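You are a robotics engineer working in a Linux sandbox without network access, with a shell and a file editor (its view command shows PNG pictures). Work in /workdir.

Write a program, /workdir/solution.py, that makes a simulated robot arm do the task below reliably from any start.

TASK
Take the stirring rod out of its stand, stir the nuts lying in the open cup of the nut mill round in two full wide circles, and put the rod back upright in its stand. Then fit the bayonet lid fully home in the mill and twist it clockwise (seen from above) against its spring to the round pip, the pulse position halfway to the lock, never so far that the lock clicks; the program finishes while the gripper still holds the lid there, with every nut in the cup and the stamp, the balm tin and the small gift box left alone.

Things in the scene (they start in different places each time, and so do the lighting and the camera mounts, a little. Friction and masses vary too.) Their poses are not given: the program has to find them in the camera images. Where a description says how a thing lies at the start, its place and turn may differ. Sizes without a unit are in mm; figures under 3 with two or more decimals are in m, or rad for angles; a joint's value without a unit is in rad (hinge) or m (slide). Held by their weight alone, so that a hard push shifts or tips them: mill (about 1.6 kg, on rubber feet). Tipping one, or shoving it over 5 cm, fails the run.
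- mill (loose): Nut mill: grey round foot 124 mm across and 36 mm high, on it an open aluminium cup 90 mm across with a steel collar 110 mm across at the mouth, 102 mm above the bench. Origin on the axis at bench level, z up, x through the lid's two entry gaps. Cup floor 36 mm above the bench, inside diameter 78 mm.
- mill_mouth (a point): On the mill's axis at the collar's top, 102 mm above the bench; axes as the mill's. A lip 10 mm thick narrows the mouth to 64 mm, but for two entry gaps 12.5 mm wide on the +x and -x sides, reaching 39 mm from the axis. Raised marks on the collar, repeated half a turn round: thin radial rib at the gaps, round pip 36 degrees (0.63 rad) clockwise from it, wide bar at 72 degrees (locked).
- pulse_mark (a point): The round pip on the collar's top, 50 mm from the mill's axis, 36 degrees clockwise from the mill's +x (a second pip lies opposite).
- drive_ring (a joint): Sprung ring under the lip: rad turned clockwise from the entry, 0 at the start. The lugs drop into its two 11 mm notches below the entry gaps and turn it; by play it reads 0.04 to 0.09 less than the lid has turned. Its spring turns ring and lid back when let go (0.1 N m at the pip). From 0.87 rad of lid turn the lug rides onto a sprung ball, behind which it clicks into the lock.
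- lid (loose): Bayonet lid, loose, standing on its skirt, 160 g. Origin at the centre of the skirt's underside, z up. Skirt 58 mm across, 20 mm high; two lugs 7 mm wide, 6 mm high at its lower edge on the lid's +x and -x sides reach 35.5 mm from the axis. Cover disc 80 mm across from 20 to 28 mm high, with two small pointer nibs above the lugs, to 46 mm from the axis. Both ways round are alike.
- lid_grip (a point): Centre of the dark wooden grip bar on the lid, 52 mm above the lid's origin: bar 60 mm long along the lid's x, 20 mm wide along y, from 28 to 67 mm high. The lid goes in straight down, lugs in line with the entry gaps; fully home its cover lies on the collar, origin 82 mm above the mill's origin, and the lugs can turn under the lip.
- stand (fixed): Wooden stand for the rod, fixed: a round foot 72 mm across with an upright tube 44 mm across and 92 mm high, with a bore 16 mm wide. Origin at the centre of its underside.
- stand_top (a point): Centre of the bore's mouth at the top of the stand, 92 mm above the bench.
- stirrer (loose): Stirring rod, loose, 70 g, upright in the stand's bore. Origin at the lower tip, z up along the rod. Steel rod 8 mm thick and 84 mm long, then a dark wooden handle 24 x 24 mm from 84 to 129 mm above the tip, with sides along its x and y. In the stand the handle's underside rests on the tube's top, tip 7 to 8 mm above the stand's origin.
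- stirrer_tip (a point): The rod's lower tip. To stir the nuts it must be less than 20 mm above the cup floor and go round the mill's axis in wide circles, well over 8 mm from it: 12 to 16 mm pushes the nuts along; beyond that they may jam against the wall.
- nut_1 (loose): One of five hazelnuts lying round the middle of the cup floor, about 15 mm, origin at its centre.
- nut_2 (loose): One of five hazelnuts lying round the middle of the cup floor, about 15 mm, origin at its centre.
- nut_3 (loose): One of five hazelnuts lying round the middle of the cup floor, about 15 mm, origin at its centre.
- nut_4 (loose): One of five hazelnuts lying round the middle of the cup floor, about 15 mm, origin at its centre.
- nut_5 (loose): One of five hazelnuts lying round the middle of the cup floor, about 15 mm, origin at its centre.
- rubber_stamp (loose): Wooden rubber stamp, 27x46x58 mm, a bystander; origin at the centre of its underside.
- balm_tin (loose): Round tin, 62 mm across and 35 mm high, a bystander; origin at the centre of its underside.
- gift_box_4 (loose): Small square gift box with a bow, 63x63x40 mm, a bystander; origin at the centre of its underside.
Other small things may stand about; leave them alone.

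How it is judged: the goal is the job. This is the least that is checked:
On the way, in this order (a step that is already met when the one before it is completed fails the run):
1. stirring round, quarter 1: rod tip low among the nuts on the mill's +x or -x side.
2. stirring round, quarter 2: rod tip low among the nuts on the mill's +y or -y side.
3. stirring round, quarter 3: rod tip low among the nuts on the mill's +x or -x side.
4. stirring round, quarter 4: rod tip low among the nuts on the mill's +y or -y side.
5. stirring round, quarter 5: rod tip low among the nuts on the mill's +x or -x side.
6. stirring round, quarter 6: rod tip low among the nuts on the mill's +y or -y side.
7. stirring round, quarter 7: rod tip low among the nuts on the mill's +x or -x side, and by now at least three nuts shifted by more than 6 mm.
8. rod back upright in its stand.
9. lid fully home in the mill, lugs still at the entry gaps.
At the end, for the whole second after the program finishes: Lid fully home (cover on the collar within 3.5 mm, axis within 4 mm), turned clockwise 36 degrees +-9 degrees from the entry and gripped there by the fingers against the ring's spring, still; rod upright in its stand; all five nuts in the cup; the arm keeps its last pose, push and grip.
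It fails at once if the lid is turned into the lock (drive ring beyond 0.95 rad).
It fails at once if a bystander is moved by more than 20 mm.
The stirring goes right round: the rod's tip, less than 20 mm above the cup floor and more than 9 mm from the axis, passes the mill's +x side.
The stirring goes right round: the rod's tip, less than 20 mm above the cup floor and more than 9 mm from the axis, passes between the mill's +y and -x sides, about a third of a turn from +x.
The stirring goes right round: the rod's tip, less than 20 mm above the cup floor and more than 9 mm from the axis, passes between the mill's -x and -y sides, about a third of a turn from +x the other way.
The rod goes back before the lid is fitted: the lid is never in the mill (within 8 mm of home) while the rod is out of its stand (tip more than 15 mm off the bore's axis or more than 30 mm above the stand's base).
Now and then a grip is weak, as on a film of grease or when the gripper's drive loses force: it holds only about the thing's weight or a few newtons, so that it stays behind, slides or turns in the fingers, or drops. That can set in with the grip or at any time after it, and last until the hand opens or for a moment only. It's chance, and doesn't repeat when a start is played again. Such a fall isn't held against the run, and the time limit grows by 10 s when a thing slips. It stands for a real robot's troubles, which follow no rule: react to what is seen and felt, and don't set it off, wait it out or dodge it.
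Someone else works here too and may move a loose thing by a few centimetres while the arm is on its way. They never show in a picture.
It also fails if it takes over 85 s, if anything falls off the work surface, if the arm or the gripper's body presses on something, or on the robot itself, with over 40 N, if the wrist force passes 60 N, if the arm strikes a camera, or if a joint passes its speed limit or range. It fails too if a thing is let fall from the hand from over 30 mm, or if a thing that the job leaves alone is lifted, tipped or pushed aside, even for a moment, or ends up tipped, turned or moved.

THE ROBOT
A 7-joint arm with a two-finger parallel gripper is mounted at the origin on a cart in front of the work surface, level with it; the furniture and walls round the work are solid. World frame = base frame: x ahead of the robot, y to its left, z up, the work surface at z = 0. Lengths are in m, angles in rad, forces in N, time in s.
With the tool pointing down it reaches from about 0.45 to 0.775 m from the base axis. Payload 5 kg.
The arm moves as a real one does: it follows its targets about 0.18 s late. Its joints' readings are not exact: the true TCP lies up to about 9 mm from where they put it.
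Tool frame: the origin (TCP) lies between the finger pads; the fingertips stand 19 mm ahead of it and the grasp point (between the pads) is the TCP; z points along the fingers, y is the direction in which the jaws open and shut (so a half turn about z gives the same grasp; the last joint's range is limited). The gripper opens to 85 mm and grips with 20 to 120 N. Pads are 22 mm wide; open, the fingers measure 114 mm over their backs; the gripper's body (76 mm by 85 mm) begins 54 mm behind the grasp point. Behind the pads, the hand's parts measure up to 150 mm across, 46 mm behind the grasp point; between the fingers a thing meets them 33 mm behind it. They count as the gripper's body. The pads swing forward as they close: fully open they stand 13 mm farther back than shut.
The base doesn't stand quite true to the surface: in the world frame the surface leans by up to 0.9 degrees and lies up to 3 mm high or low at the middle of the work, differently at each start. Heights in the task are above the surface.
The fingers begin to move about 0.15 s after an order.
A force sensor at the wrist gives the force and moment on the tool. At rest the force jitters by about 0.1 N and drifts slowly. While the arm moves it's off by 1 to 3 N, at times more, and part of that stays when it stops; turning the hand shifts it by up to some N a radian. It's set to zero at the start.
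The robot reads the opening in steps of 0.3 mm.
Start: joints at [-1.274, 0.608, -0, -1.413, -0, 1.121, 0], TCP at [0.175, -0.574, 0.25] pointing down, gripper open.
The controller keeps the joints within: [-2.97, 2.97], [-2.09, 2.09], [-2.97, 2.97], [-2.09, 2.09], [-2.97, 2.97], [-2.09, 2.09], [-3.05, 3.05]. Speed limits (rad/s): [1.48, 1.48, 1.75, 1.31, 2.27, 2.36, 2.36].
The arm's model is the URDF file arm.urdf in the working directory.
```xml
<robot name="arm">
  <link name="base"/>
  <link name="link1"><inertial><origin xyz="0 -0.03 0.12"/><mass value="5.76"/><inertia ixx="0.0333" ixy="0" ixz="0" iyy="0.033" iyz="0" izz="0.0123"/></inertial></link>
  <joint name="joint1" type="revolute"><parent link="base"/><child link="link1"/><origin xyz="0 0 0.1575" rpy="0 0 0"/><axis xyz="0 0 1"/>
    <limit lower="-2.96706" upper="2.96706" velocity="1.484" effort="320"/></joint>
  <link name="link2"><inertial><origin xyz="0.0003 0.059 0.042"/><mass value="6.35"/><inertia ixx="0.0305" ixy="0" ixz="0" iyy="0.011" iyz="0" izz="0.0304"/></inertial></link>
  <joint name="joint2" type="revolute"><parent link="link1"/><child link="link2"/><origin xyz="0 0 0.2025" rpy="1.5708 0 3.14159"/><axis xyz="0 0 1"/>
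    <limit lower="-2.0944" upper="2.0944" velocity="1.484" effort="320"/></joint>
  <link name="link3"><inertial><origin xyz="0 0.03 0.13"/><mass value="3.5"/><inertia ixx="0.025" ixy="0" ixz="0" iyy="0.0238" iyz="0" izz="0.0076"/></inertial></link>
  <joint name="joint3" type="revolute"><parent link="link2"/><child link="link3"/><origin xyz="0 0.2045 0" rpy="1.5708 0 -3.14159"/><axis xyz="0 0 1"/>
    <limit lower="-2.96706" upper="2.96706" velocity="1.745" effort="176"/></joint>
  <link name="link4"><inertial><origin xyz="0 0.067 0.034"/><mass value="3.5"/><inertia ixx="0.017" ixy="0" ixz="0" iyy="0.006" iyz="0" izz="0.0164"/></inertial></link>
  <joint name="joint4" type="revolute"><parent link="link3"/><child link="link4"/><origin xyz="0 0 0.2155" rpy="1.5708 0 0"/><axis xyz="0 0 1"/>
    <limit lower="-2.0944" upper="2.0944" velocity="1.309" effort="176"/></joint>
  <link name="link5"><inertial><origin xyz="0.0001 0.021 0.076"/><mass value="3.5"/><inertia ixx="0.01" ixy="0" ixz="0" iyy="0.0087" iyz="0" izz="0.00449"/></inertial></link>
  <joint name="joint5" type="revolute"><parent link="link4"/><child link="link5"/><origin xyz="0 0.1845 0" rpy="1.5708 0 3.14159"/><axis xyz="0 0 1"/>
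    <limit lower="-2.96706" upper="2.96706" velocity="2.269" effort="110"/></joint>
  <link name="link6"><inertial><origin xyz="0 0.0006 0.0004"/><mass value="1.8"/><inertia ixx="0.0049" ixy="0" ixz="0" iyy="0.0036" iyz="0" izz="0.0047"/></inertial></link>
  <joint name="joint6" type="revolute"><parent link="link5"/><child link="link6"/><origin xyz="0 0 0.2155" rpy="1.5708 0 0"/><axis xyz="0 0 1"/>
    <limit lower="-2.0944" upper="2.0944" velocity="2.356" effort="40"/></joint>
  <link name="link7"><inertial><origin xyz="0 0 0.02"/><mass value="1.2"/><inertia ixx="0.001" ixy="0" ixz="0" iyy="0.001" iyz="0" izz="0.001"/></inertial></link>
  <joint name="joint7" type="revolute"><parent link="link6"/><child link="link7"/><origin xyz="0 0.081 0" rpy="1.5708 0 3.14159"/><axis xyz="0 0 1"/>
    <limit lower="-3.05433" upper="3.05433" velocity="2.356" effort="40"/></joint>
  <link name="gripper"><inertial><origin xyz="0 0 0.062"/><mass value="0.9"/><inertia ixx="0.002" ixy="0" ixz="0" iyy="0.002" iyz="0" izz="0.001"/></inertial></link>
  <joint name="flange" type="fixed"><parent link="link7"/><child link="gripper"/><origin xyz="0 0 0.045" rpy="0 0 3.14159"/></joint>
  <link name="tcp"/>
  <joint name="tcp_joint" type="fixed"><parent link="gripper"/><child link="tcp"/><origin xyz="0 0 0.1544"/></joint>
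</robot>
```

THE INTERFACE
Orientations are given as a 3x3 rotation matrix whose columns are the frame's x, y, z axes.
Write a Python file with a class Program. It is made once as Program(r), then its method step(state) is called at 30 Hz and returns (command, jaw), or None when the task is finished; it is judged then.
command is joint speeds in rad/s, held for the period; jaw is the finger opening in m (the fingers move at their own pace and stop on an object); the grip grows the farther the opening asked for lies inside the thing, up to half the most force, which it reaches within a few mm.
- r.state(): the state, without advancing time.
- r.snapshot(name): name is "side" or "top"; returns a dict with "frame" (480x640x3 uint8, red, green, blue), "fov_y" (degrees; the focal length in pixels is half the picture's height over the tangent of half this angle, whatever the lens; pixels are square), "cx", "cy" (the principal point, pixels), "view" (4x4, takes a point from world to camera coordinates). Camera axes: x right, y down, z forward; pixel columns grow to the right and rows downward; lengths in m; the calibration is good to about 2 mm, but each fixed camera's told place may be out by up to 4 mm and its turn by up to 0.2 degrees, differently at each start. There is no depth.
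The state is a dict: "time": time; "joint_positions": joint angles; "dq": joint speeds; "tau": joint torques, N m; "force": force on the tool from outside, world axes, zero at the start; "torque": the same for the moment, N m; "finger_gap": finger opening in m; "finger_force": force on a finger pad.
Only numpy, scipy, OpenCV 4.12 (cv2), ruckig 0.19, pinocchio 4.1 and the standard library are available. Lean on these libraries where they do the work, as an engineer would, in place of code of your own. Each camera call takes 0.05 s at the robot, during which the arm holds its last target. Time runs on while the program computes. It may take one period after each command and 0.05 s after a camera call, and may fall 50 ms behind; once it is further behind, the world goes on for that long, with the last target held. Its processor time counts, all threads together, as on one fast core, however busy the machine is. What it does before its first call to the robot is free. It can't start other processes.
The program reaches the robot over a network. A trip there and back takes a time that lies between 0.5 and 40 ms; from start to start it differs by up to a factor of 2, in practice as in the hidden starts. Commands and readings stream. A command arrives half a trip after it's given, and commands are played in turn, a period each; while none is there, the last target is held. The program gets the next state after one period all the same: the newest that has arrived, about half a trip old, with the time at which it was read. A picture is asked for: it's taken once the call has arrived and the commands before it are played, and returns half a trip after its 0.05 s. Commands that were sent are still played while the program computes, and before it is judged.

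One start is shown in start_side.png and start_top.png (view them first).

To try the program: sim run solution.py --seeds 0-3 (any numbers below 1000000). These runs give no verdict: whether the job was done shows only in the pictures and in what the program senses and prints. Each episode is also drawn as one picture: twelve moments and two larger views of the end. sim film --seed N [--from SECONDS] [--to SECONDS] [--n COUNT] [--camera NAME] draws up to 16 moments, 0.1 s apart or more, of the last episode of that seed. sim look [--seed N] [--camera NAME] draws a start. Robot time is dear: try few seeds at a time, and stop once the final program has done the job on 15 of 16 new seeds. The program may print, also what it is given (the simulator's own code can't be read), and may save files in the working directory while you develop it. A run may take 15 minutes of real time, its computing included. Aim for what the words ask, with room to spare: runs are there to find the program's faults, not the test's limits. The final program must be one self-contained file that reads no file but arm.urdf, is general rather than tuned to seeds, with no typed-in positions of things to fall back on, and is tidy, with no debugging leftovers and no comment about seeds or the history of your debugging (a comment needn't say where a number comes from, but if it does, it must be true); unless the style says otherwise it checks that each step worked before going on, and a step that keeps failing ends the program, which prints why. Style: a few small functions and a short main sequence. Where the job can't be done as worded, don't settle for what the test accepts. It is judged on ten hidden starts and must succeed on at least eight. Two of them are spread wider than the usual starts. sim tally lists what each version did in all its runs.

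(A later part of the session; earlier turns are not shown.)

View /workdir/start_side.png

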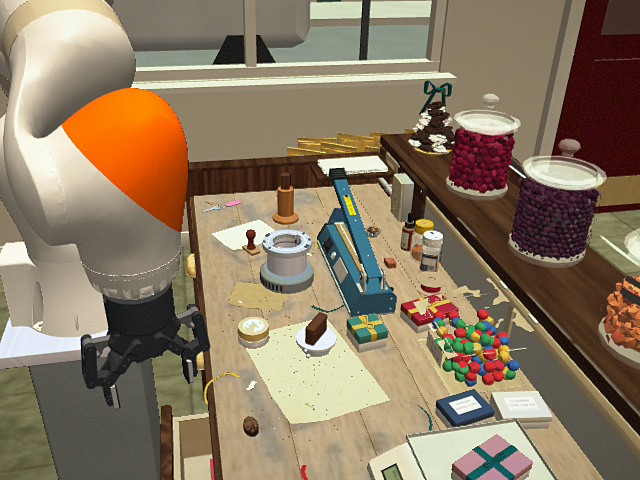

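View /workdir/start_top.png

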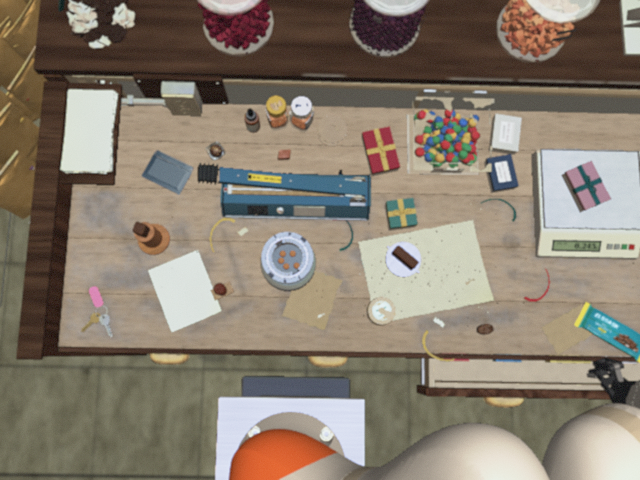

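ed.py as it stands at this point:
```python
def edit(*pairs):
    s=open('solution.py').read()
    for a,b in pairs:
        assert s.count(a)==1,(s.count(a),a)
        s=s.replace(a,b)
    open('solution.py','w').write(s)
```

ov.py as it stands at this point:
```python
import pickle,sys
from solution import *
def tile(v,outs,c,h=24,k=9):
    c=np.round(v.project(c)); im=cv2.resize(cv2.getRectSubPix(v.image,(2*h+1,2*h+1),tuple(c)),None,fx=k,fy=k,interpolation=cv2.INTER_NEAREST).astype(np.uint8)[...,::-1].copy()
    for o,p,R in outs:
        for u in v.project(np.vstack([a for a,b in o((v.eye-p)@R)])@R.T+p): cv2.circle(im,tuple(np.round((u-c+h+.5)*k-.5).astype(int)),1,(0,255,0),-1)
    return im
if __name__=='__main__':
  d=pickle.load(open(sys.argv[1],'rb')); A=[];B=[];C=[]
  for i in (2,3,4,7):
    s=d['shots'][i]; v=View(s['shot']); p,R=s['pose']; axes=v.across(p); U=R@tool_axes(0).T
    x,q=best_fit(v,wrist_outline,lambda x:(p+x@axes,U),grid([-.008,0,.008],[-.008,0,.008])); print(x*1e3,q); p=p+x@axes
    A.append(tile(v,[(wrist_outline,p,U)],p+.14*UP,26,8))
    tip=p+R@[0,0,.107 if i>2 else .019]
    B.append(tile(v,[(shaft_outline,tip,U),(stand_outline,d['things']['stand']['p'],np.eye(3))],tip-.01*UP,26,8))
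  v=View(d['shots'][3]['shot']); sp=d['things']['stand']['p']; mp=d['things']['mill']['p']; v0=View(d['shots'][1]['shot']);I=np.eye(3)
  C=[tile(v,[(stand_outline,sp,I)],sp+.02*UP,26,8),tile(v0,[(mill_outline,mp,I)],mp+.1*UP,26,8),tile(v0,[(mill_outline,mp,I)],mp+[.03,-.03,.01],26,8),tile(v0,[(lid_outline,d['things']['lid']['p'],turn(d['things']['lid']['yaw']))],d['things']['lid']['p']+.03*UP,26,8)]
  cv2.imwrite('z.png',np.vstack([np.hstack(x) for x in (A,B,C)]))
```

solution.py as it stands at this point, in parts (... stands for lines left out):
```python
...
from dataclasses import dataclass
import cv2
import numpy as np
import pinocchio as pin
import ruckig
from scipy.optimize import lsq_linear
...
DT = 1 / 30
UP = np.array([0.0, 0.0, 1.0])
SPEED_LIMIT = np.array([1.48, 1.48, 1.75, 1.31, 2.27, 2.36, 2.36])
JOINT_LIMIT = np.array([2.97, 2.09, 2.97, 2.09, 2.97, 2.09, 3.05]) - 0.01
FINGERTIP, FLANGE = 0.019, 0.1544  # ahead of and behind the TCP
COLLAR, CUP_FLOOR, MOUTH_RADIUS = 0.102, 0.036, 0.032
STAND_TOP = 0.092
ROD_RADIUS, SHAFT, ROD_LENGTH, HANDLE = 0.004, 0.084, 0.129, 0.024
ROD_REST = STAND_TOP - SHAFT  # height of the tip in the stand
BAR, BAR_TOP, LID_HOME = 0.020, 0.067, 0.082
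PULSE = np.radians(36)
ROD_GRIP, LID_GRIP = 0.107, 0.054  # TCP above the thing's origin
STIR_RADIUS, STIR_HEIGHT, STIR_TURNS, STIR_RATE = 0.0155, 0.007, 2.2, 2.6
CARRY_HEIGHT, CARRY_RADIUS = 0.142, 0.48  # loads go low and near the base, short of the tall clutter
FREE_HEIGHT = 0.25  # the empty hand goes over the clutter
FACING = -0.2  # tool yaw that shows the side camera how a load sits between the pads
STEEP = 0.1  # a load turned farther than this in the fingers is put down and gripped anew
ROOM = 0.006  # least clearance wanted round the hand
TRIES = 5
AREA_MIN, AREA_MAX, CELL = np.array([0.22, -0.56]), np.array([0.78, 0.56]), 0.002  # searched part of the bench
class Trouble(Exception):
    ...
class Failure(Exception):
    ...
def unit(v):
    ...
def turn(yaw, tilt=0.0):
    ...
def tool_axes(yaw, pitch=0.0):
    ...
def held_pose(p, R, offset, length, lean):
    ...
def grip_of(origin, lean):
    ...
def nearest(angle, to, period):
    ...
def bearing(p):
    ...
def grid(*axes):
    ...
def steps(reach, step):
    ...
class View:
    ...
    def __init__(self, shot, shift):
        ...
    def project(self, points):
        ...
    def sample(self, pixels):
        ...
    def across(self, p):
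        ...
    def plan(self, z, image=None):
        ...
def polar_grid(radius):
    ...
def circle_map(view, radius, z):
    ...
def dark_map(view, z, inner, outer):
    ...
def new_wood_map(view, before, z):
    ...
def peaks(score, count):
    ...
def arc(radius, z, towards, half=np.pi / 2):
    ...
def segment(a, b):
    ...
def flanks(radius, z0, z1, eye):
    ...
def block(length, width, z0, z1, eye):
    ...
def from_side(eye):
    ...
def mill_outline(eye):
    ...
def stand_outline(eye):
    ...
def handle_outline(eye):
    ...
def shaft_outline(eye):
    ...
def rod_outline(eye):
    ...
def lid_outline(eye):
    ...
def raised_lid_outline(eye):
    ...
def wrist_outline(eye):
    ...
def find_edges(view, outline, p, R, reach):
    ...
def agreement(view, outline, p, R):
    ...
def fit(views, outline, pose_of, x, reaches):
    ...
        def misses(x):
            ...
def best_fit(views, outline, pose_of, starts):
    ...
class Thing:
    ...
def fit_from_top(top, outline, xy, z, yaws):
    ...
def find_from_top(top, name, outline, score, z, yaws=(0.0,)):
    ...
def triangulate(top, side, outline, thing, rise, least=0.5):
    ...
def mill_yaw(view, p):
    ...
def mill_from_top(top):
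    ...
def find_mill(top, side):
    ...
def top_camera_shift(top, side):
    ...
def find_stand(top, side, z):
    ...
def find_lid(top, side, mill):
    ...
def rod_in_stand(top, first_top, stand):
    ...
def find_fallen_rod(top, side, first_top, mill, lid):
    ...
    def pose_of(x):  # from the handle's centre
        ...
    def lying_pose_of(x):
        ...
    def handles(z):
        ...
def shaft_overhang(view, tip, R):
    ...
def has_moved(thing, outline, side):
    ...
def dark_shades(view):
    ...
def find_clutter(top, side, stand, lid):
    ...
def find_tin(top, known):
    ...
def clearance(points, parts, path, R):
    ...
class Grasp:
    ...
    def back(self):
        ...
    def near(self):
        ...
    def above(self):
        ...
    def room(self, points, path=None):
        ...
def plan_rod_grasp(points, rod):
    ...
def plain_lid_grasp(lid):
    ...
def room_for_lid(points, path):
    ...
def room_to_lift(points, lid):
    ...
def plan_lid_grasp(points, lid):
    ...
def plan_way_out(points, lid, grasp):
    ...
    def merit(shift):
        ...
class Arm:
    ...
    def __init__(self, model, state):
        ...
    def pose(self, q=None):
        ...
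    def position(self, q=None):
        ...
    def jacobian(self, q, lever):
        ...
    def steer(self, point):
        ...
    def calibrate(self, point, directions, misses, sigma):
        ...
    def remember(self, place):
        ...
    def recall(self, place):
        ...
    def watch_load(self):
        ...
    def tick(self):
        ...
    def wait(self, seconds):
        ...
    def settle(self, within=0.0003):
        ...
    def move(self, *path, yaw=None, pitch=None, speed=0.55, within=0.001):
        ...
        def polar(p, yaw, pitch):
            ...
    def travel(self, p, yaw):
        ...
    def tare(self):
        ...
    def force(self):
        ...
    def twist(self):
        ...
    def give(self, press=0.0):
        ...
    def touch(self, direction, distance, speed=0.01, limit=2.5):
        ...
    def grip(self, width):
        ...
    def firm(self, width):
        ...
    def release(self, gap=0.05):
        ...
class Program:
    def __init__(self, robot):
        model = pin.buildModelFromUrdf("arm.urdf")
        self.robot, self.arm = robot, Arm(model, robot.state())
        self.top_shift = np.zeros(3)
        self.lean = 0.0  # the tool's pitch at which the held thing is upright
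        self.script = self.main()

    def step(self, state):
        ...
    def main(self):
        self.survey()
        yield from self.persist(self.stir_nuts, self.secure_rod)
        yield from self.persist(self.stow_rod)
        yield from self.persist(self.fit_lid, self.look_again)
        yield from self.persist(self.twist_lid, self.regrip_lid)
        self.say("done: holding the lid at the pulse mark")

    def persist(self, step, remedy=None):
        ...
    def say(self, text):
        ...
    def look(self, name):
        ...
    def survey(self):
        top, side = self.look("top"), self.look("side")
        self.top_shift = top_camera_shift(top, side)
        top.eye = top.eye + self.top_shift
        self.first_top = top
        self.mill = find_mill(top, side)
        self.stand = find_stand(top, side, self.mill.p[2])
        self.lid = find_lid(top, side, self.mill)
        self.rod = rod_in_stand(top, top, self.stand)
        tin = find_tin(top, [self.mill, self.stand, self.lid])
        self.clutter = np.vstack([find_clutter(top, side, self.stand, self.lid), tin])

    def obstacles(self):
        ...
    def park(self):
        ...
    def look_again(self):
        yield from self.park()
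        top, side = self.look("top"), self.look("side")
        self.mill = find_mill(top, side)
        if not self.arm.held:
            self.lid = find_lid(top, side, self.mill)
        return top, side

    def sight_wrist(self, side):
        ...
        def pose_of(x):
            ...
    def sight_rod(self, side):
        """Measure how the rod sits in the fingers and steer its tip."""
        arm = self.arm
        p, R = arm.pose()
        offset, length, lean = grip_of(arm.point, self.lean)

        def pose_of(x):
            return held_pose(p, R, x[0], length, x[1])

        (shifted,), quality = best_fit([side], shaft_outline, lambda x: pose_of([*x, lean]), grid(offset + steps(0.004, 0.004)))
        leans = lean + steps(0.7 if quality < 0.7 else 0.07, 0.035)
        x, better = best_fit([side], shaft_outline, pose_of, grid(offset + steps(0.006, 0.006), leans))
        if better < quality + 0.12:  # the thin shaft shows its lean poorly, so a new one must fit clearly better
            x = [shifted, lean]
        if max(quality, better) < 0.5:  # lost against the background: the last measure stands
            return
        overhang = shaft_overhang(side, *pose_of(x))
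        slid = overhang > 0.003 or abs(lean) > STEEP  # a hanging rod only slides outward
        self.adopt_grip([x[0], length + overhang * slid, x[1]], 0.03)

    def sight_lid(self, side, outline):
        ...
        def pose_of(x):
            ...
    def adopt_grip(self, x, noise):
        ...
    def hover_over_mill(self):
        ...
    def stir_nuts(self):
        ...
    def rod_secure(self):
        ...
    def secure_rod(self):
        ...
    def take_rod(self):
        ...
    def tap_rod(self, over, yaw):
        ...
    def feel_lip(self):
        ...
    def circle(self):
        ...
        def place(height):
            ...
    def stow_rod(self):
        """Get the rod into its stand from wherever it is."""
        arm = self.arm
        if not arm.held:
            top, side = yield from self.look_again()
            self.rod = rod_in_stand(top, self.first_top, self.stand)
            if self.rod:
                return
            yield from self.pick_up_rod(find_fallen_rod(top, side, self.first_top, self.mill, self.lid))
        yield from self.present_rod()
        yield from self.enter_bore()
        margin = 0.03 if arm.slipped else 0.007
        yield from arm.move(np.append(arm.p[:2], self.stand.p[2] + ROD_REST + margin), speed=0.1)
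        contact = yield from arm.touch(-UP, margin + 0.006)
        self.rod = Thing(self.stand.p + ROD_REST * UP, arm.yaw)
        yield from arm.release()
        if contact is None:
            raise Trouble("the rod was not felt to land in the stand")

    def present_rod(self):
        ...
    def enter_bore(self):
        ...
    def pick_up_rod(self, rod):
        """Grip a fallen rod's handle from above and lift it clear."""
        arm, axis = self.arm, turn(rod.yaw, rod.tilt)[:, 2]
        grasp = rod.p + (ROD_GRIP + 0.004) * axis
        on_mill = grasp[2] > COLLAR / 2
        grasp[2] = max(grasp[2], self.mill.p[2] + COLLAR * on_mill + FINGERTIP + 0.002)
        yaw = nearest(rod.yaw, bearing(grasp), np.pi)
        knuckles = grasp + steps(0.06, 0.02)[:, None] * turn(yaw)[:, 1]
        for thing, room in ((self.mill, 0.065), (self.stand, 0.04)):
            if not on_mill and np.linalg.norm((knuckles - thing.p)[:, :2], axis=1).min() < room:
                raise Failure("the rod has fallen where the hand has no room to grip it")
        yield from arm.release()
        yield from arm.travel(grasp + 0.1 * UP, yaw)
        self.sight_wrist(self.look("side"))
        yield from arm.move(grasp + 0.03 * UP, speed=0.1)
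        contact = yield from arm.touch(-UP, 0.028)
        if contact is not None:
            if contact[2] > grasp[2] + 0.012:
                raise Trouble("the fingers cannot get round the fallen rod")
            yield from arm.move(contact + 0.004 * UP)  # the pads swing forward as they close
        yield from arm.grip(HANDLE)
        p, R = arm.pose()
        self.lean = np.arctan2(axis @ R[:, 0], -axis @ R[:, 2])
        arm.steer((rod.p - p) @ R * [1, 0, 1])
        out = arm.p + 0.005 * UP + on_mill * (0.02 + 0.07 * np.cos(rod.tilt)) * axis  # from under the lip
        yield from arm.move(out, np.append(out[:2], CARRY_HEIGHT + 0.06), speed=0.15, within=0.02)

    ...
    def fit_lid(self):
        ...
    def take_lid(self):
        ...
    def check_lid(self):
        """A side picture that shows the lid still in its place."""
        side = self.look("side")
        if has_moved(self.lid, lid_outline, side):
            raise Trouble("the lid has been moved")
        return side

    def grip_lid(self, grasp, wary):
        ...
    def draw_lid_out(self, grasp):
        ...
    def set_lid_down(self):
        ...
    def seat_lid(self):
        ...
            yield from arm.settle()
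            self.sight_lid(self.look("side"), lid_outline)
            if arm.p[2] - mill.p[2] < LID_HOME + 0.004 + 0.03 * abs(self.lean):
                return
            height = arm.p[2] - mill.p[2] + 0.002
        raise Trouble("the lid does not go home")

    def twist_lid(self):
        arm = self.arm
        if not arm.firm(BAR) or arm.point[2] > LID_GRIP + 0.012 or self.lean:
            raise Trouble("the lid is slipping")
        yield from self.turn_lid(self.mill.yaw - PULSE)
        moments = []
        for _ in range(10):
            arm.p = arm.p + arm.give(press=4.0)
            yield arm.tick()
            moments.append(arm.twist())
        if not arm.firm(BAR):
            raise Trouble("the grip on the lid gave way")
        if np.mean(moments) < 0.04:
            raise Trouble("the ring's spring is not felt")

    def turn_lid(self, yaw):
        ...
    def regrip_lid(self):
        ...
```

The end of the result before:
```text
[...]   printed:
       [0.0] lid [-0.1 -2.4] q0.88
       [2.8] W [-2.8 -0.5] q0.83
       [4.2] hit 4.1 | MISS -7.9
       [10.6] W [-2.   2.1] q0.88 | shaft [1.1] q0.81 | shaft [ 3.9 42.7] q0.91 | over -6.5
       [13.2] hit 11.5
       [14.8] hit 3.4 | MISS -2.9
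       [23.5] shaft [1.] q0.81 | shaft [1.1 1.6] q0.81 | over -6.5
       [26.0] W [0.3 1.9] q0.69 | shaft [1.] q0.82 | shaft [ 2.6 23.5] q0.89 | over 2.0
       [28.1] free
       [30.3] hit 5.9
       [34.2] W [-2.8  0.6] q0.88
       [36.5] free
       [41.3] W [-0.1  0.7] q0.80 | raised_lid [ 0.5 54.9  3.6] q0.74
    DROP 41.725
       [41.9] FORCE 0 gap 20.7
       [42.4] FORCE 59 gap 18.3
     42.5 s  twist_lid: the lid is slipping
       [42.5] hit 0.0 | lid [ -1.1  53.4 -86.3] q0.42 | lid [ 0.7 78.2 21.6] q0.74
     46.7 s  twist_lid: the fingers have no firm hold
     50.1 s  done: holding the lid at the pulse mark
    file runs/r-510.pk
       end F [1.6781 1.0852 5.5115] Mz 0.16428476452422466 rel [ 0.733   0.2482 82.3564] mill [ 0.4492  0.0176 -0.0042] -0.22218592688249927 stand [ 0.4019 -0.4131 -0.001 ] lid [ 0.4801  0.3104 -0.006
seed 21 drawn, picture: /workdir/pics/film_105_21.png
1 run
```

```bash
cd /workdir && sim film --seed 20 --from 19 --to 32 --n 12 --camera side
```

View /workdir/pics/film_104_20.png

```text
picture: /workdir/pics/part_3_20.png
```

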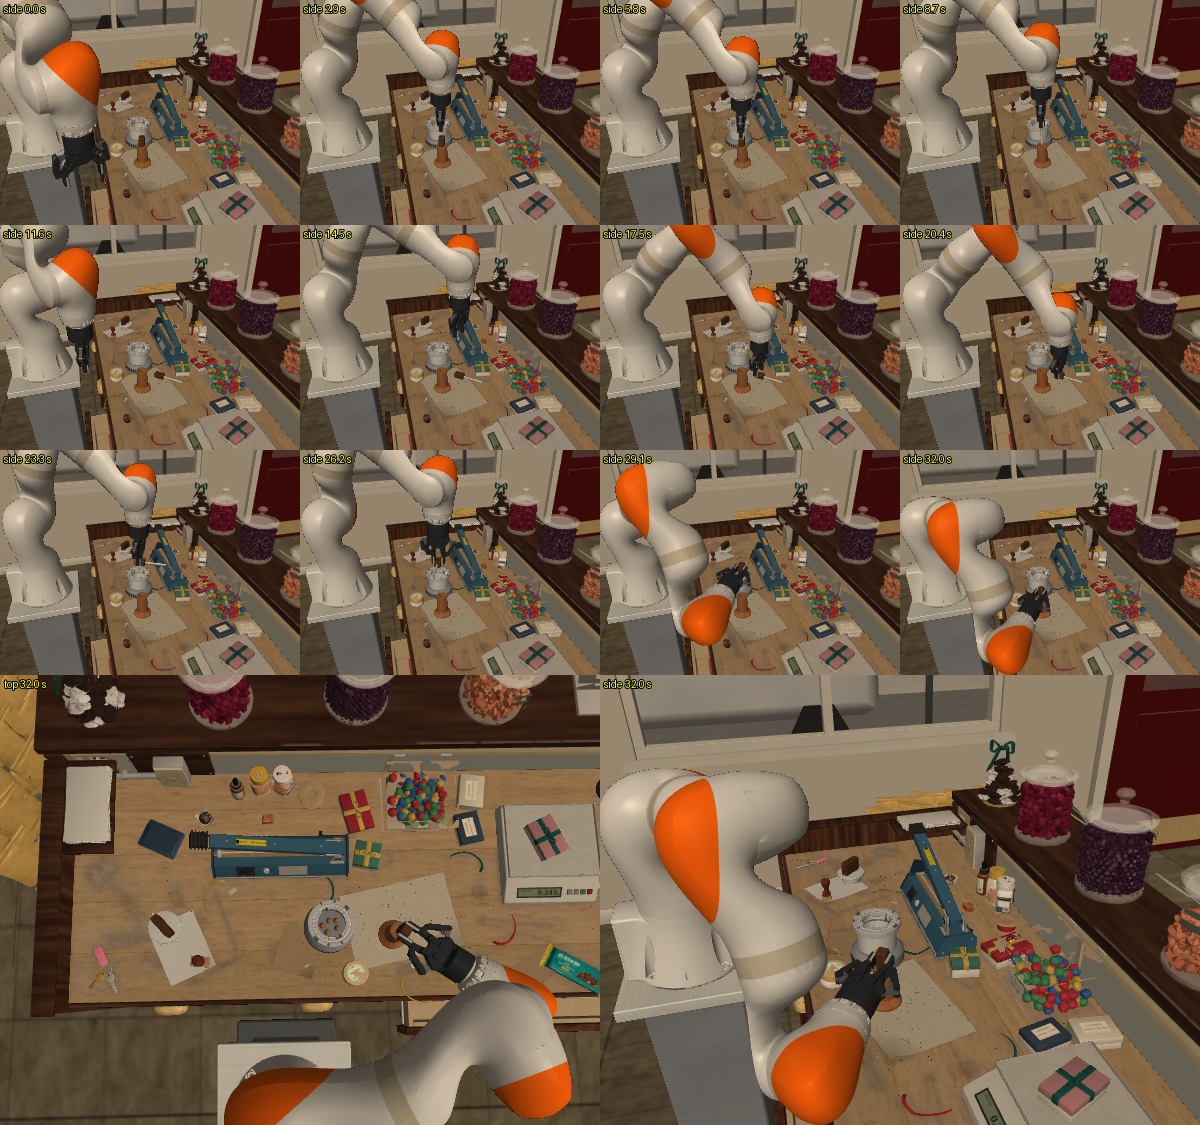

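```bash
cd /workdir && python - <<'E'
from ed import edit
edit(('''        slid = overhang > 0.003 or abs(lean) > STEEP  # a hanging rod only slides outward
''','''        slid = overhang > 0.003  # a hanging rod only slides outward
'''),
("        margin = 0.03 if arm.slipped else 0.007","        margin = 0.03 if arm.slipped else 0.012 if self.lean else 0.007"),
("contact = yield from arm.touch(-UP, margin + 0.006)","contact = yield from arm.touch(-UP, margin + 0.01)"))
E
for m in A F; do (cat solution.py hook.py; echo "MODE='$m'"; cat drop.py) > dev$m.py; done; sim run devA.py --seeds 20 | cut -c1-200; sim run devF.py --seeds 22 | cut -c1-200
```

```text
seed 20: ran (14.02 s, 1.33 s of it while the program computed)
  peaks (forces smoothed over 0.04 s; joint_speed as a share of its limit): {'wrist_N': 15.59, 'joint_speed': 0.72}
  printed:
       [0.0] lid [-0.5 -4.9] q0.75
       [2.9] W [-1.4 -0.9] q0.87
       [5.2] hit 11.9 | MISS -0.1
    DROP 9.1833
       [9.3] FORCE 0 gap 24.7
      9.8 s  stir_nuts: the load has left the fingers
     11.8 s  stopping: the rod has fallen where the hand has no room to grip it
    file runs/r-404.pk
       [11.8] lid [-0.5 -4.8] q0.74 | rod [ 443.4 -196.6 3124.8] q0.61
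       end F [-0.0664  0.0428 -0.102 ] Mz 0.001241459063482728 rel [-236.9742 -291.097   250.2052] mill [ 0.421  -0.1195 -0.0002] 0.462716482893772 stand [ 0.4021 -0.2773  0.003 ] lid [ 0.4277  0.2776
seed 20 drawn, picture: /workdir/pics/film_106_20.png
1 run
seed 22: stopped at 85.00 s: out of time (85.0 s, 1.96 s of it while the program computed)
  peaks (forces smoothed over 0.04 s; joint_speed as a share of its limit): {'wrist_N': 13.5, 'joint_speed': 0.85}
  printed:
       [0.0] lid [-0.1  1.4] q0.85
       [3.8] W [-4.1  1.8] q0.92
       [6.5] hit 14.9 | MISS 2.9
       [13.1] W [1.8 0.3] q0.88 | shaft [-0.8] q0.99 | shaft [-0.4  5.7] q0.99 | over -0.5
       [15.1] hit 5.6
       [16.8] hit 3.6 | MISS 3.2
    DROP 24.4167
       [24.6] FORCE 0 gap 24.7
       [24.9] shaft [-9.2] q0.32 | shaft [-24.3 -77. ] q0.38
     25.1 s  stow_rod: the load has left the fingers
       [27.0] lid [-0.1  1.4] q0.85 | rod [ 452.8  -25.4  127.4 1614.4 1287.8] q0.68 | rod [ 452.8  -25.4  127.4 1612.  1289.4] q0.67
       [30.6] W [1.6 0.5] q0.88
       [34.9] free
       [39.5] W [ 1.5 -0.8] q0.89 | shaft [-5.] q0.63 | shaft [  -23.5 -1616.1] q0.69 | over -7.5
       [45.3] hit 3.2
       [46.6] hit 3.3
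       [47.9] hit 3.3
       [49.1] hit 3.3
       [50.4] hit 3.2
       [51.8] hit 3.2
     53.2 s  stow_rod: the rod does not find the bore
       [53.2] hit 3.2
       [57.9] W [ 0.5 -0.7] q0.88 | shaft [-6.7] q0.66 | shaft [  -10.2 -1332.1] q0.70 | over -3.0
       [63.8] hit 3.6
       [65.1] hit 3.5
       [66.5] hit 3.5
       [67.7] hit 3.5
       [69.1] hit 3.5
       [70.4] hit 3.6
     71.9 s  stow_rod: the rod does not find the bore
       [71.9] hit 3.5
       [76.6] W [ 0.5 -0.7] q0.90 | shaft [-7.7] q0.62 | shaft [  -14.1 -1275.2] q0.67 | over -1.5
       [82.5] hit 3.5
    file runs/r-363.pk
       [83.9] hit 3.5
seed 22 drawn, picture: /workdir/pics/film_107_22.png
1 run
```

```bash
cd /workdir && cat > t20.py <<'E'
from ov import *; import pickle,sys
T=[]
d=pickle.load(open('runs/r-363.pk','rb'))
for t in (26.8,39.3,57.7,76.4):
    s=min([s for s in d['shots'] if s['name']=='side'],key=lambda s:abs(s['state']['time']-t)); v=View(s['shot'],0.); p,R=s['pose']
    if t<30: p=d['things']['mill']['p']+.12*UP
    u=v.project(p).astype(int); im=cv2.resize(s['shot']['frame'][max(0,u[1]-60):u[1]+60,u[0]-70:u[0]+70,::-1],None,fx=4,fy=4,interpolation=cv2.INTER_CUBIC)
    q=(v.project(p+R@s['point'])-u+[70,60]+.5)*4; cv2.circle(im,tuple(q.astype(int)),3,(0,0,255),-1); T.append(im); print(s['point'],p,d['things']['stand'])
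cv2.imwrite('z.png',np.vstack([np.hstack(T[:2]),np.hstack(T[2:])]))
E
python t20.py
```

View /workdir/z.png

View /workdir/pics/film_107_22.png

```text
[0. 0. 0.] [ 0.4504283  -0.08432927  0.12410997] {'p': array([0.60429628, 0.23046479, 0.00317913]), 'yaw': np.float64(-3.195261091521269e-05)}
[0.10665746 0.         0.03293494] [0.49953937 0.25155392 0.23809768] {'p': array([0.60429628, 0.23046479, 0.00317913]), 'yaw': np.float64(-3.195261091521269e-05)}
[ 1.05822895e-01 -4.38691782e-18  3.58219025e-02] [0.5005604  0.25137521 0.24098407] {'p': array([0.60429628, 0.23046479, 0.00317913]), 'yaw': np.float64(-3.195261091521269e-05)}
[ 1.05359221e-01 -4.58334587e-18  3.74258592e-02] [0.50101755 0.25129762 0.24257331] {'p': array([0.60429628, 0.23046479, 0.00317913]), 'yaw': np.float64(-3.195261091521269e-05)}
```

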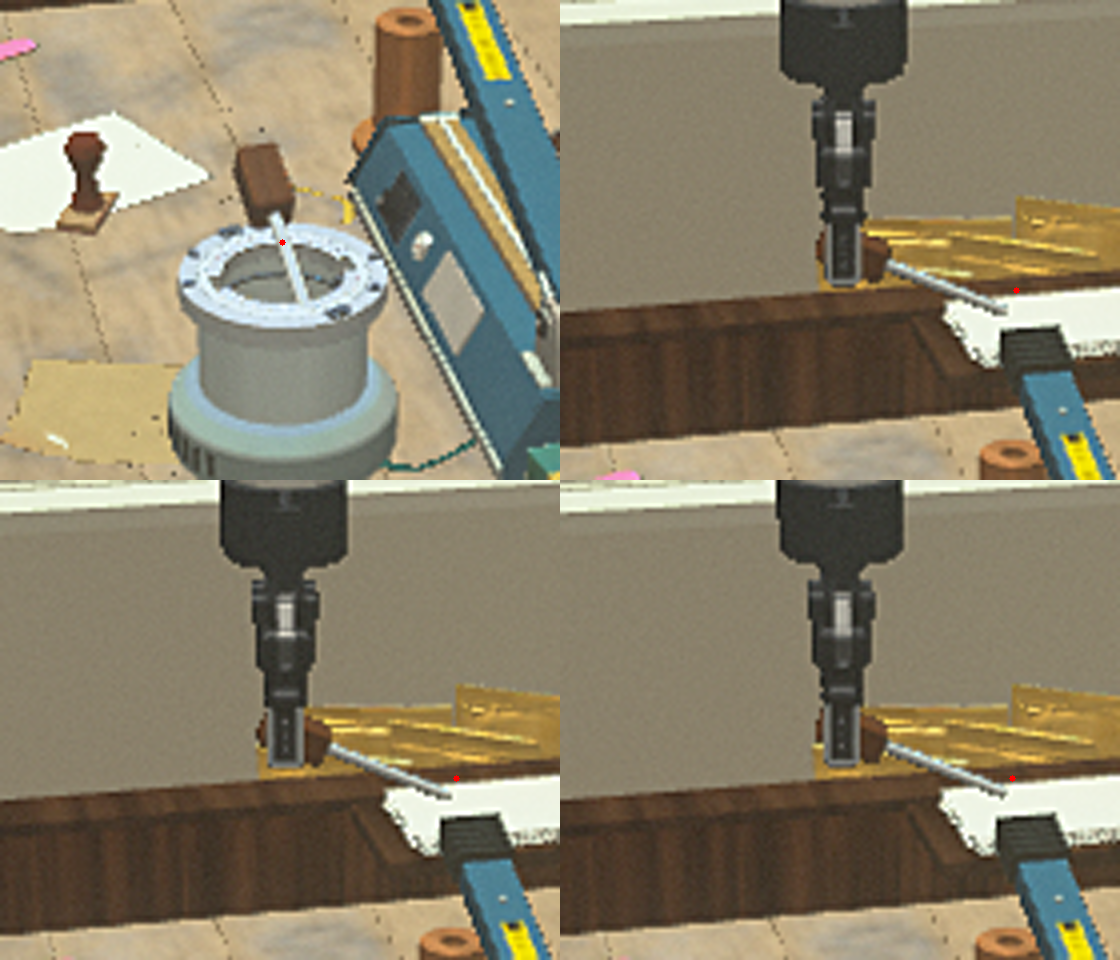

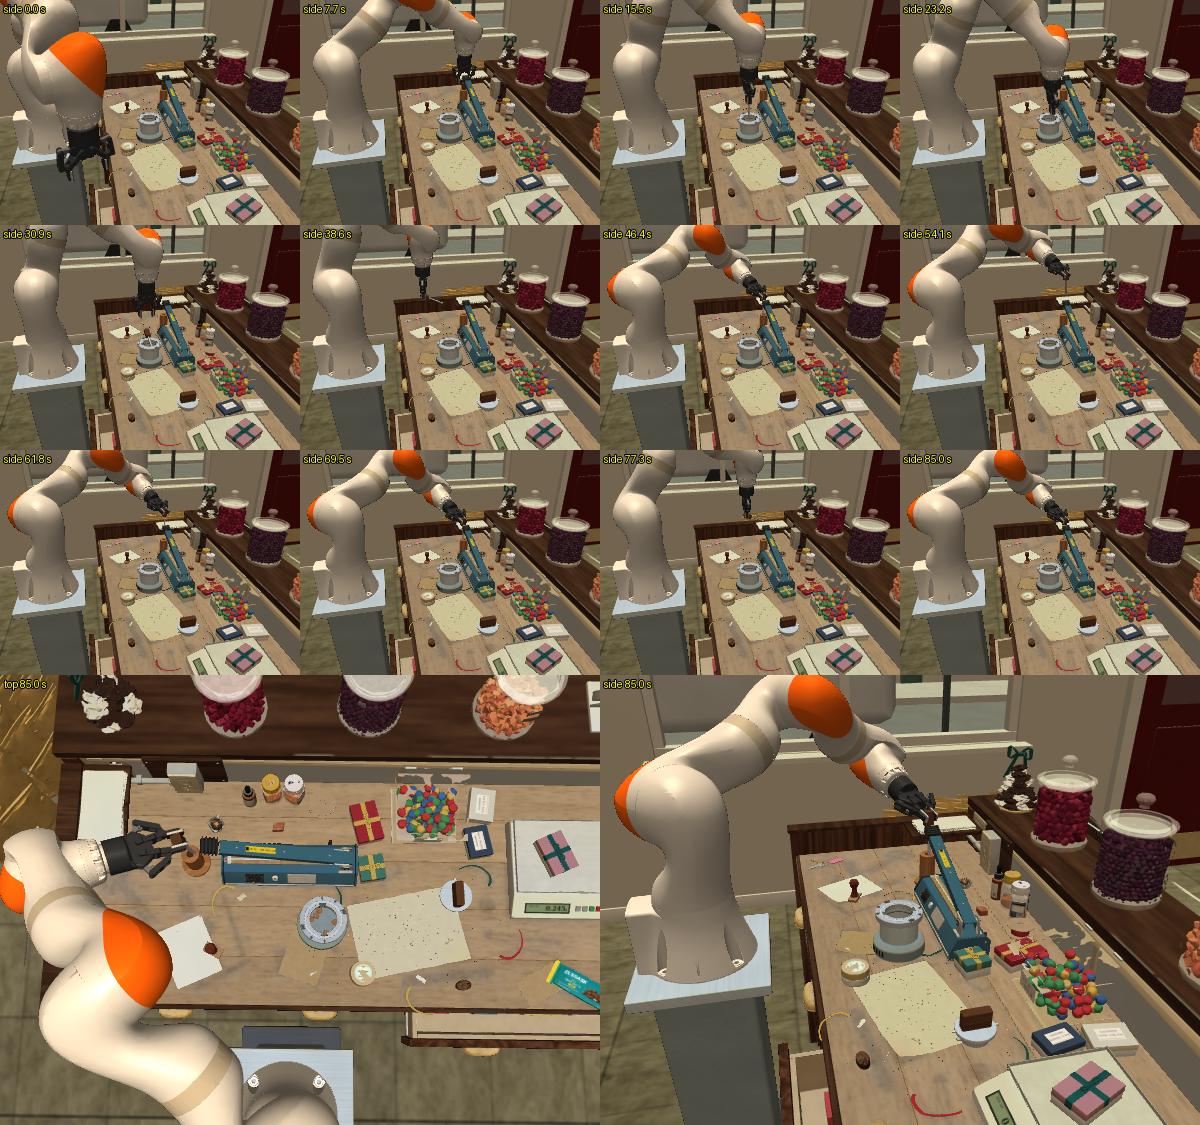

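```bash
cd /workdir && cat > t21.py <<'E'
from ov import *; import pickle,sys
np.set_printoptions(precision=4,suppress=True)
d=pickle.load(open('runs/r-363.pk','rb'))
for t in (39.3,57.7,76.4):
    s=min([s for s in d['shots'] if s['name']=='side'],key=lambda s:abs(s['state']['time']-t)); v=View(s['shot'],0.); p,R=s['pose']
    print(t,grip_of(s['point'],-1.29),[ (l['finger_gap'],l['finger_force']) for l,*_ in d['log'] if abs(l['time']-t)<.02])
    for lean in (-1.4,-1.3,-1.25,-1.2,-1.15,-1.1,-1.05):
        x,q=best_fit([v],shaft_outline,lambda x:held_pose(p,R,x[0],.111,lean),grid(steps(.02,.004))); print(lean,x,round(q,2),end=' | ')
    print()
    x,q=best_fit([v],rod_outline,lambda x:held_pose(p,R,x[0],.111,x[1]),grid(steps(.006,.006)-.005,steps(.7,.035)-1.29)); print('rod',x,q)
E
python t21.py
```

```text
39.3 [-0.0021  0.1116 -1.29  ] [(0.023485, 57.96101152896881)]
-1.4 [-0.0145] 0.63 | -1.3 [-0.0152] 0.68 | -1.25 [-0.0115] 0.69 | -1.2 [-0.0023] 0.58 | -1.15 [-0.002] 0.66 | -1.1 [0.0026] 0.67 | -1.05 [0.0065] 0.65 | 
rod [-0.0078 -1.3205] 0.6132213786931507
57.7 [-0.0051  0.1116 -1.29  ] [(0.023485, 57.96677827835083)]
-1.4 [-0.0153] 0.61 | -1.3 [-0.008] 0.67 | -1.25 [-0.0122] 0.65 | -1.2 [-0.0104] 0.61 | -1.15 [-0.002] 0.66 | -1.1 [0.0028] 0.66 | -1.05 [0.0069] 0.64 | 
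rod [-0.0088 -1.3127] 0.6239556503861625
76.4 [-0.0068  0.1116 -1.29  ] [(0.023485, 58.0204439163208)]
-1.4 [0.0048] 0.62 | -1.3 [-0.0089] 0.63 | -1.25 [-0.0125] 0.64 | -1.2 [-0.0104] 0.55 | -1.15 [-0.0017] 0.63 | -1.1 [0.003] 0.66 | -1.05 [0.0073] 0.61 | 
rod [-0.008  -1.3823] 0.5827745409573951
```

```bash
cd /workdir && python - <<'E'
from ed import edit
edit(('''        yield from arm.move(out, np.append(out[:2], CARRY_HEIGHT + 0.06), speed=0.15, within=0.02)
''','''        high = np.append(out[:2], CARRY_HEIGHT + 0.03)
        yield from arm.move(out, high, speed=0.15, within=0.02)
        yield from arm.move(high, yaw=FACING, within=0.0003)
        self.sight_rod(self.look("side"))
'''),('"""Grip a fallen rod\'s handle from above and lift it clear."""','"""Grip a fallen rod\'s handle from above, lift it clear and see how it sits."""'))
E
for m in F; do (cat solution.py hook.py; echo "MODE='$m'"; cat drop.py) > dev$m.py; done; sim run devF.py --seeds 22 | cut -c1-200
```

```text
seed 22: ran (73.22 s, 1.38 s of it while the program computed)
  peaks (forces smoothed over 0.04 s; joint_speed as a share of its limit): {'wrist_N': 28.52, 'joint_speed': 0.74}
  printed:
       [0.0] lid [-0.1  1.4] q0.85
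       [3.8] W [-4.1  1.7] q0.92
       [6.5] hit 14.9 | MISS 2.9
       [11.9] FORCE 43 gap 23.5
       [12.0] FORCE 62 gap 23.2
       [13.1] W [1.8 0.3] q0.88 | shaft [-2.3] q0.83 | shaft [ 0.6 40.9] q0.98 | over 3.5
       [15.1] hit 5.6
       [16.8] hit 3.9 | MISS 3.4
    DROP 24.4667
       [24.6] FORCE 0 gap 24.7
       [25.0] shaft [2.5] q0.20 | shaft [   3.6 -457.9] q0.26
     25.2 s  stow_rod: the load has left the fingers
       [27.1] lid [-0.1  1.3] q0.85 | rod [  393.3   -87.3   125.9 -3021.    761.8] q0.58 | rod [  394.    -87.2   127.8 -2996.8  1074.3] q0.69
       [30.3] W [2.1 1.1] q0.84
       [34.6] free
       [37.8] shaft [-3.] q0.73 | shaft [   -0.9 -1078.3] q0.96 | over -1.5
       [40.5] W [ 0.2 -0.8] q0.94 | shaft [-5.3] q0.72 | shaft [   -5.6 -1081.4] q0.72 | over -6.5
       [45.9] hit 2.5
       [47.0] hit 2.2
       [48.2] hit 2.0
       [49.3] hit 2.0
       [51.1] free
       [53.6] hit 10.3
       [59.1] W [1.9 3.1] q0.87
       [61.4] free
       [66.4] W [-0.6  1.1] q0.73 | raised_lid [ -1.   52.7 -17.7] q0.78
       [70.0] hit 23.6
       [70.1] lid [-1.3 52.7 33.1] q0.75
     71.8 s  done: holding the lid at the pulse mark
    file runs/r-363.pk
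       end F [1.3927 3.517  2.9854] Mz 0.14688335600155553 rel [-2.7243  1.0069 82.7127] mill [ 0.4502 -0.0844  0.0042] 0.05992409737445592 stand [0.6043 0.2305 0.0032] lid [ 0.5236 -0.4137  0.0054]
seed 22 drawn, picture: /workdir/pics/film_108_22.png
1 run
```

```bash
cd /workdir && python - <<'E'
from ed import edit
edit(('''            self.lid = find_lid(top, side, self.mill)
        return top, side''','''            before, self.lid = self.lid, find_lid(top, side, self.mill)
            if self.lid_alarm and np.linalg.norm(self.lid.p - before.p) < 0.004:
                self.lid.side = None  # only hidden by the hand, so that check is no use here
        return top, side'''),
('''        if has_moved(self.lid, lid_outline, side):
''','''        self.lid_alarm = has_moved(self.lid, lid_outline, side)
        if self.lid_alarm:
'''),
('''        self.top_shift = np.zeros(3)
''','''        self.top_shift, self.lid_alarm = np.zeros(3), False
'''))
E
(cat solution.py hook.py; cat <<'E'
_hm=has_moved; _n=[0]
def has_moved(t,o,s):
    if o is mill_outline:
        _n[0]+=1
        if _n[0] in (1,3): return True
    return _hm(t,o,s)
E
) > devM.py; sim run devM.py --seeds 101 | cut -c1-200; python -m pyflakes solution.py; awk 'length>130' solution.py | wc -l; wc -l solution.py
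```

```text
seed 101: ran (73.38 s, 1.39 s of it while the program computed)
  peaks (forces smoothed over 0.04 s; joint_speed as a share of its limit): {'wrist_N': 26.55, 'joint_speed': 0.85}
  printed:
       [0.0] lid [-1.2 -0.1] q0.89
       [2.8] W [-3.6 -0.8] q0.85
       [4.6] hit 6.9 | MISS -5.1
     11.1 s  the mill has been moved
       [15.9] W [-3.3 -0.3] q0.88 | shaft [1.4] q0.95 | shaft [  0.3 -15.5] q0.96 | over 1.5
       [18.7] hit 12.9
       [20.3] hit 3.6 | MISS -4.1
       [28.5] shaft [1.4] q0.93 | shaft [  0.5 -11.4] q0.94 | over 0.0
       [31.2] W [0.1 1. ] q0.77 | shaft [0.7] q0.88 | shaft [ -0.2 -12.2] q0.88 | over 2.0
       [33.4] free
       [35.6] hit 6.5
       [39.0] W [-3.  -1.8] q0.93
       [46.1] free
       [50.7] hit 7.7
       [55.1] free
     59.9 s  the mill has been moved
       [64.7] W [0.3 0.1] q0.83 | raised_lid [ -1.9  56.5 -19.4] q0.81
       [68.2] hit 22.9
     68.3 s  twist_lid: the lid is slipping
       [68.3] lid [ -2.   56.3 -57.7] q0.74
     72.0 s  done: holding the lid at the pulse mark
    file runs/r-507.pk
       end F [-1.2044  1.6377  6.0058] Mz 0.13961637599607554 rel [ 0.0832  0.5769 82.2917] mill [ 0.4533  0.0493 -0.0063] 0.11196520286277334 stand [ 0.4939 -0.3888 -0.0031] lid [ 0.5074  0.3776 -0.0
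seed 101 drawn, picture: /workdir/pics/film_109_101.png
1 run
2
1200 solution.py
```

```bash
cd /workdir && python - <<'E'
from ed import edit
edit(('''        yield from self.persist(self.twist_lid, self.regrip_lid)
        self.say("done: holding the lid at the pulse mark")''','''        moment = yield from self.persist(self.twist_lid, self.regrip_lid)
        self.say(f"done: holding the lid at the pulse mark against {moment:.2f} N m")'''),
('''    def twist_lid(self):
''','''    def twist_lid(self):
        """Turn the lid to the pip and hold it there; returns the spring's moment."""
'''),
('''            raise Trouble("the ring's spring is not felt")
''','''            raise Trouble("the ring's spring is not felt")
        return np.mean(moments)
'''))
E
awk 'length>122{print NR": "$0}' solution.py; python - <<'E'
import re,ast
s=open('/workdir/solution.py').read()
t=ast.parse(s); names=set()
for n in ast.walk(t):
    if isinstance(n,(ast.FunctionDef,ast.ClassDef)): names.add(n.name)
    if isinstance(n,ast.Name) and isinstance(n.ctx,ast.Store): names.add(n.id)
    if isinstance(n,ast.Attribute) and isinstance(n.ctx,ast.Store): names.add(n.attr)
print([n for n in names if len(re.findall(r'\b'+n+r'\b',s))<2])
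E
```

```text
209:         return [arc(0.022, STAND_TOP, eye), arc(0.022, 0.016, eye), arc(0.036, 0.002, eye), *flanks(0.022, 0.015, STAND_TOP, eye)]
355:     score = circle_map(top, 0.036, z + 0.010) + circle_map(top, 0.022, z + STAND_TOP) + dark_map(top, z + 0.137, 0.018, 0.030)
397:               if np.linalg.norm(xy - mill.p[:2]) < 0.09 for yaw, tilt in grid(steps(0.6, 0.3), [0.4, 0.7, 1.0, 1.25, lying])]
400:         x, quality = best_fit([top, side], rod_outline, pose_of, x + grid([0], [0], [0], steps(0.18, 0.06), steps(0.48, 0.08)))
448:     large = from_above * (dark * (np.bincount(labels.ravel(), dark.ravel())[labels] > 2000))[..., None]  # only these count as tall
460:     places = [xy for xy, _ in peaks(circle_map(top, 0.031, z), 5) if all(np.linalg.norm(xy - t.p[:2]) > 0.06 for t in known)]
513:     grasps = [Grasp(rod.p + ROD_GRIP * UP, nearest(yaw, bearing(rod.p) / 2, np.pi), HANDLE, 0.05) for yaw in (face, face + np.pi / 2)]
539:             grasps.append(Grasp(lid.p + turn(yaw) @ [-side * reach, 0, LID_GRIP + 0.006], yaw, width, opening, side * pitch))
552:     shifts = [turn(bearing(-lid.p) + angle) @ [length, 0, 0] for length in (0.06, 0.1) for angle in (0, 0.6, -0.6, 1.3, -1.3)]
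801:         mill = [arc(radius, z, UP, np.pi)[0] for radius, z in ((0.062, 0.025), (0.045, 0.06), (0.055, 0.09), (0.055, COLLAR))]
845:         (shifted,), quality = best_fit([side], shaft_outline, lambda x: pose_of([*x, lean]), grid(offset + steps(0.004, 0.004)))
['max_jerk', 'Program', 'synchronization', 'max_velocity', 'max_acceleration', 'target_position', 'current_position']
```

```bash
cd /workdir && python - <<'E'
from ed import edit
edit(
("arc(0.036, 0.002, eye), *flanks(0.022, 0.015, STAND_TOP, eye)]","arc(0.036, 0.002, eye),\n                *flanks(0.022, 0.015, STAND_TOP, eye)]"),
("    score = circle_map(top, 0.036, z + 0.010) + circle_map(top, 0.022, z + STAND_TOP) + dark_map(top, z + 0.137, 0.018, 0.030)",
 "    score = (circle_map(top, 0.036, z + 0.010) + circle_map(top, 0.022, z + STAND_TOP)\n             + dark_map(top, z + 0.137, 0.018, 0.030))"),
("< 0.09 for yaw, tilt in grid(","< 0.09\n              for yaw, tilt in grid("),
("        x, quality = best_fit([top, side], rod_outline, pose_of, x + grid([0], [0], [0], steps(0.18, 0.06), steps(0.48, 0.08)))",
 "        turns = grid([0], [0], [0], steps(0.18, 0.06), steps(0.48, 0.08))\n        x, quality = best_fit([top, side], rod_outline, pose_of, x + turns)"),
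("    large = from_above * (dark * (np.bincount(labels.ravel(), dark.ravel())[labels] > 2000))[..., None]  # only these count as tall",
 "    area = dark * np.bincount(labels.ravel(), dark.ravel())[labels]\n    large = from_above * (area > 2000)[..., None]  # only large things count as tall"),
("z), 5) if all(","z), 5)\n              if all("),
("HANDLE, 0.05) for yaw in (face","HANDLE, 0.05)\n              for yaw in (face"),
("            grasps.append(Grasp(lid.p + turn(yaw) @ [-side * reach, 0, LID_GRIP + 0.006], yaw, width, opening, side * pitch))",
 "            p = lid.p + turn(yaw) @ [-side * reach, 0, LID_GRIP + 0.006]\n            grasps.append(Grasp(p, yaw, width, opening, side * pitch))"),
("[length, 0, 0] for length in","[length, 0, 0]\n              for length in"),
("        mill = [arc(radius, z, UP, np.pi)[0] for radius, z in ((0.062, 0.025), (0.045, 0.06), (0.055, 0.09), (0.055, COLLAR))]",
 "        rings = (0.062, 0.025), (0.045, 0.06), (0.055, 0.09), (0.055, COLLAR)\n        mill = [arc(radius, z, UP, np.pi)[0] for radius, z in rings]"),
("        (shifted,), quality = best_fit([side], shaft_outline, lambda x: pose_of([*x, lean]), grid(offset + steps(0.004, 0.004)))",
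 "        offsets = grid(offset + steps(0.004, 0.004))\n        (shifted,), quality = best_fit([side], shaft_outline, lambda x: pose_of([*x, lean]), offsets)"),
)
E
python t14.py | tail -3 | cut -c1-100; md5sum solution.py; sim run solution.py --seeds 200-207 | cut -c1-220
```

```text
140 79101 [0.537 0.39 ] rod 0.011->0.011 dyaw 0.00 [ 0.385 -0.193] lid 0.041  0.37 0.18
145 81279 [ 0.449 -0.322] rod 0.095->0.095 dyaw 0.00 [0.46  0.403] lid -0.002 [-0.001  0.005  0.06 ]
[ 0.295 -0.474  0.023] [ 0.655 -0.028  0.042]
c0c41e134f04aafac006464d865f9473  solution.py
seed 200: ran (48.34 s, 0.52 s of it while the program computed)
  peaks (forces smoothed over 0.04 s; joint_speed as a share of its limit): {'wrist_N': 26.96, 'joint_speed': 0.74}
  printed:
     47.0 s  done: holding the lid at the pulse mark against 0.14 N m
seed 201: ran (56.75 s, 0.7 s of it while the program computed)
  peaks (forces smoothed over 0.04 s; joint_speed as a share of its limit): {'wrist_N': 28.47, 'joint_speed': 0.74}
  printed:
     39.1 s  fit_lid: the load has left the fingers
     55.5 s  done: holding the lid at the pulse mark against 0.11 N m
seed 202: ran (62.65 s, 0.56 s of it while the program computed)
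  peaks (forces smoothed over 0.04 s; joint_speed as a share of its limit): {'wrist_N': 19.02, 'joint_speed': 0.74}
  printed:
     11.4 s  stir_nuts: the rod is loose in the fingers
     61.4 s  done: holding the lid at the pulse mark against 0.09 N m
seed 203: ran (64.94 s, 1.68 s of it while the program computed)
  peaks (forces smoothed over 0.04 s; joint_speed as a share of its limit): {'wrist_N': 25.74, 'joint_speed': 0.74}; upsets: ['lid was moved 23 mm at 33.6 s']
  printed:
     34.2 s  fit_lid: the lid has been moved
     60.0 s  twist_lid: the lid is slipping
     63.6 s  done: holding the lid at the pulse mark against 0.11 N m
seed 204: ran (57.76 s, 1.18 s of it while the program computed)
  peaks (forces smoothed over 0.04 s; joint_speed as a share of its limit): {'wrist_N': 33.91, 'joint_speed': 0.73}
  printed:
     56.5 s  done: holding the lid at the pulse mark against 0.11 N m
seed 205: ran (52.31 s, 0.72 s of it while the program computed)
  peaks (forces smoothed over 0.04 s; joint_speed as a share of its limit): {'wrist_N': 24.56, 'joint_speed': 0.74}; upsets: ['lid was moved 21 mm at 33.6 s']
  printed:
     34.5 s  fit_lid: the lid has been moved
     51.0 s  done: holding the lid at the pulse mark against 0.13 N m
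seed 206: ran (55.69 s, 1.35 s of it while the program computed)
  peaks (forces smoothed over 0.04 s; joint_speed as a share of its limit): {'wrist_N': 27.08, 'joint_speed': 0.74}; upsets: ['lid was moved 22 mm at 36.1 s']
  printed:
     36.8 s  fit_lid: the lid has been moved
     54.4 s  done: holding the lid at the pulse mark against 0.16 N m
seed 207: ran (68.79 s, 1.12 s of it while the program computed)
  peaks (forces smoothed over 0.04 s; joint_speed as a share of its limit): {'wrist_N': 24.63, 'joint_speed': 0.74}; upsets: ['lid was moved 16 mm at 1.5 s']
  printed:
     12.9 s  stir_nuts: the rod is loose in the fingers
     50.4 s  fit_lid: the lid has been moved
     67.5 s  done: holding the lid at the pulse mark against 0.08 N m
seed 200 drawn, picture: /workdir/pics/film_117_200.png
seed 201 drawn, picture: /workdir/pics/film_117_201.png
seed 202 drawn, picture: /workdir/pics/film_117_202.png
seed 203 drawn, picture: /workdir/pics/film_117_203.png
seed 204 drawn, picture: /workdir/pics/film_117_204.png
seed 205 drawn, picture: /workdir/pics/film_117_205.png
seed 206 drawn, picture: /workdir/pics/film_117_206.png
seed 207 drawn, picture: /workdir/pics/film_117_207.png
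8 run
```

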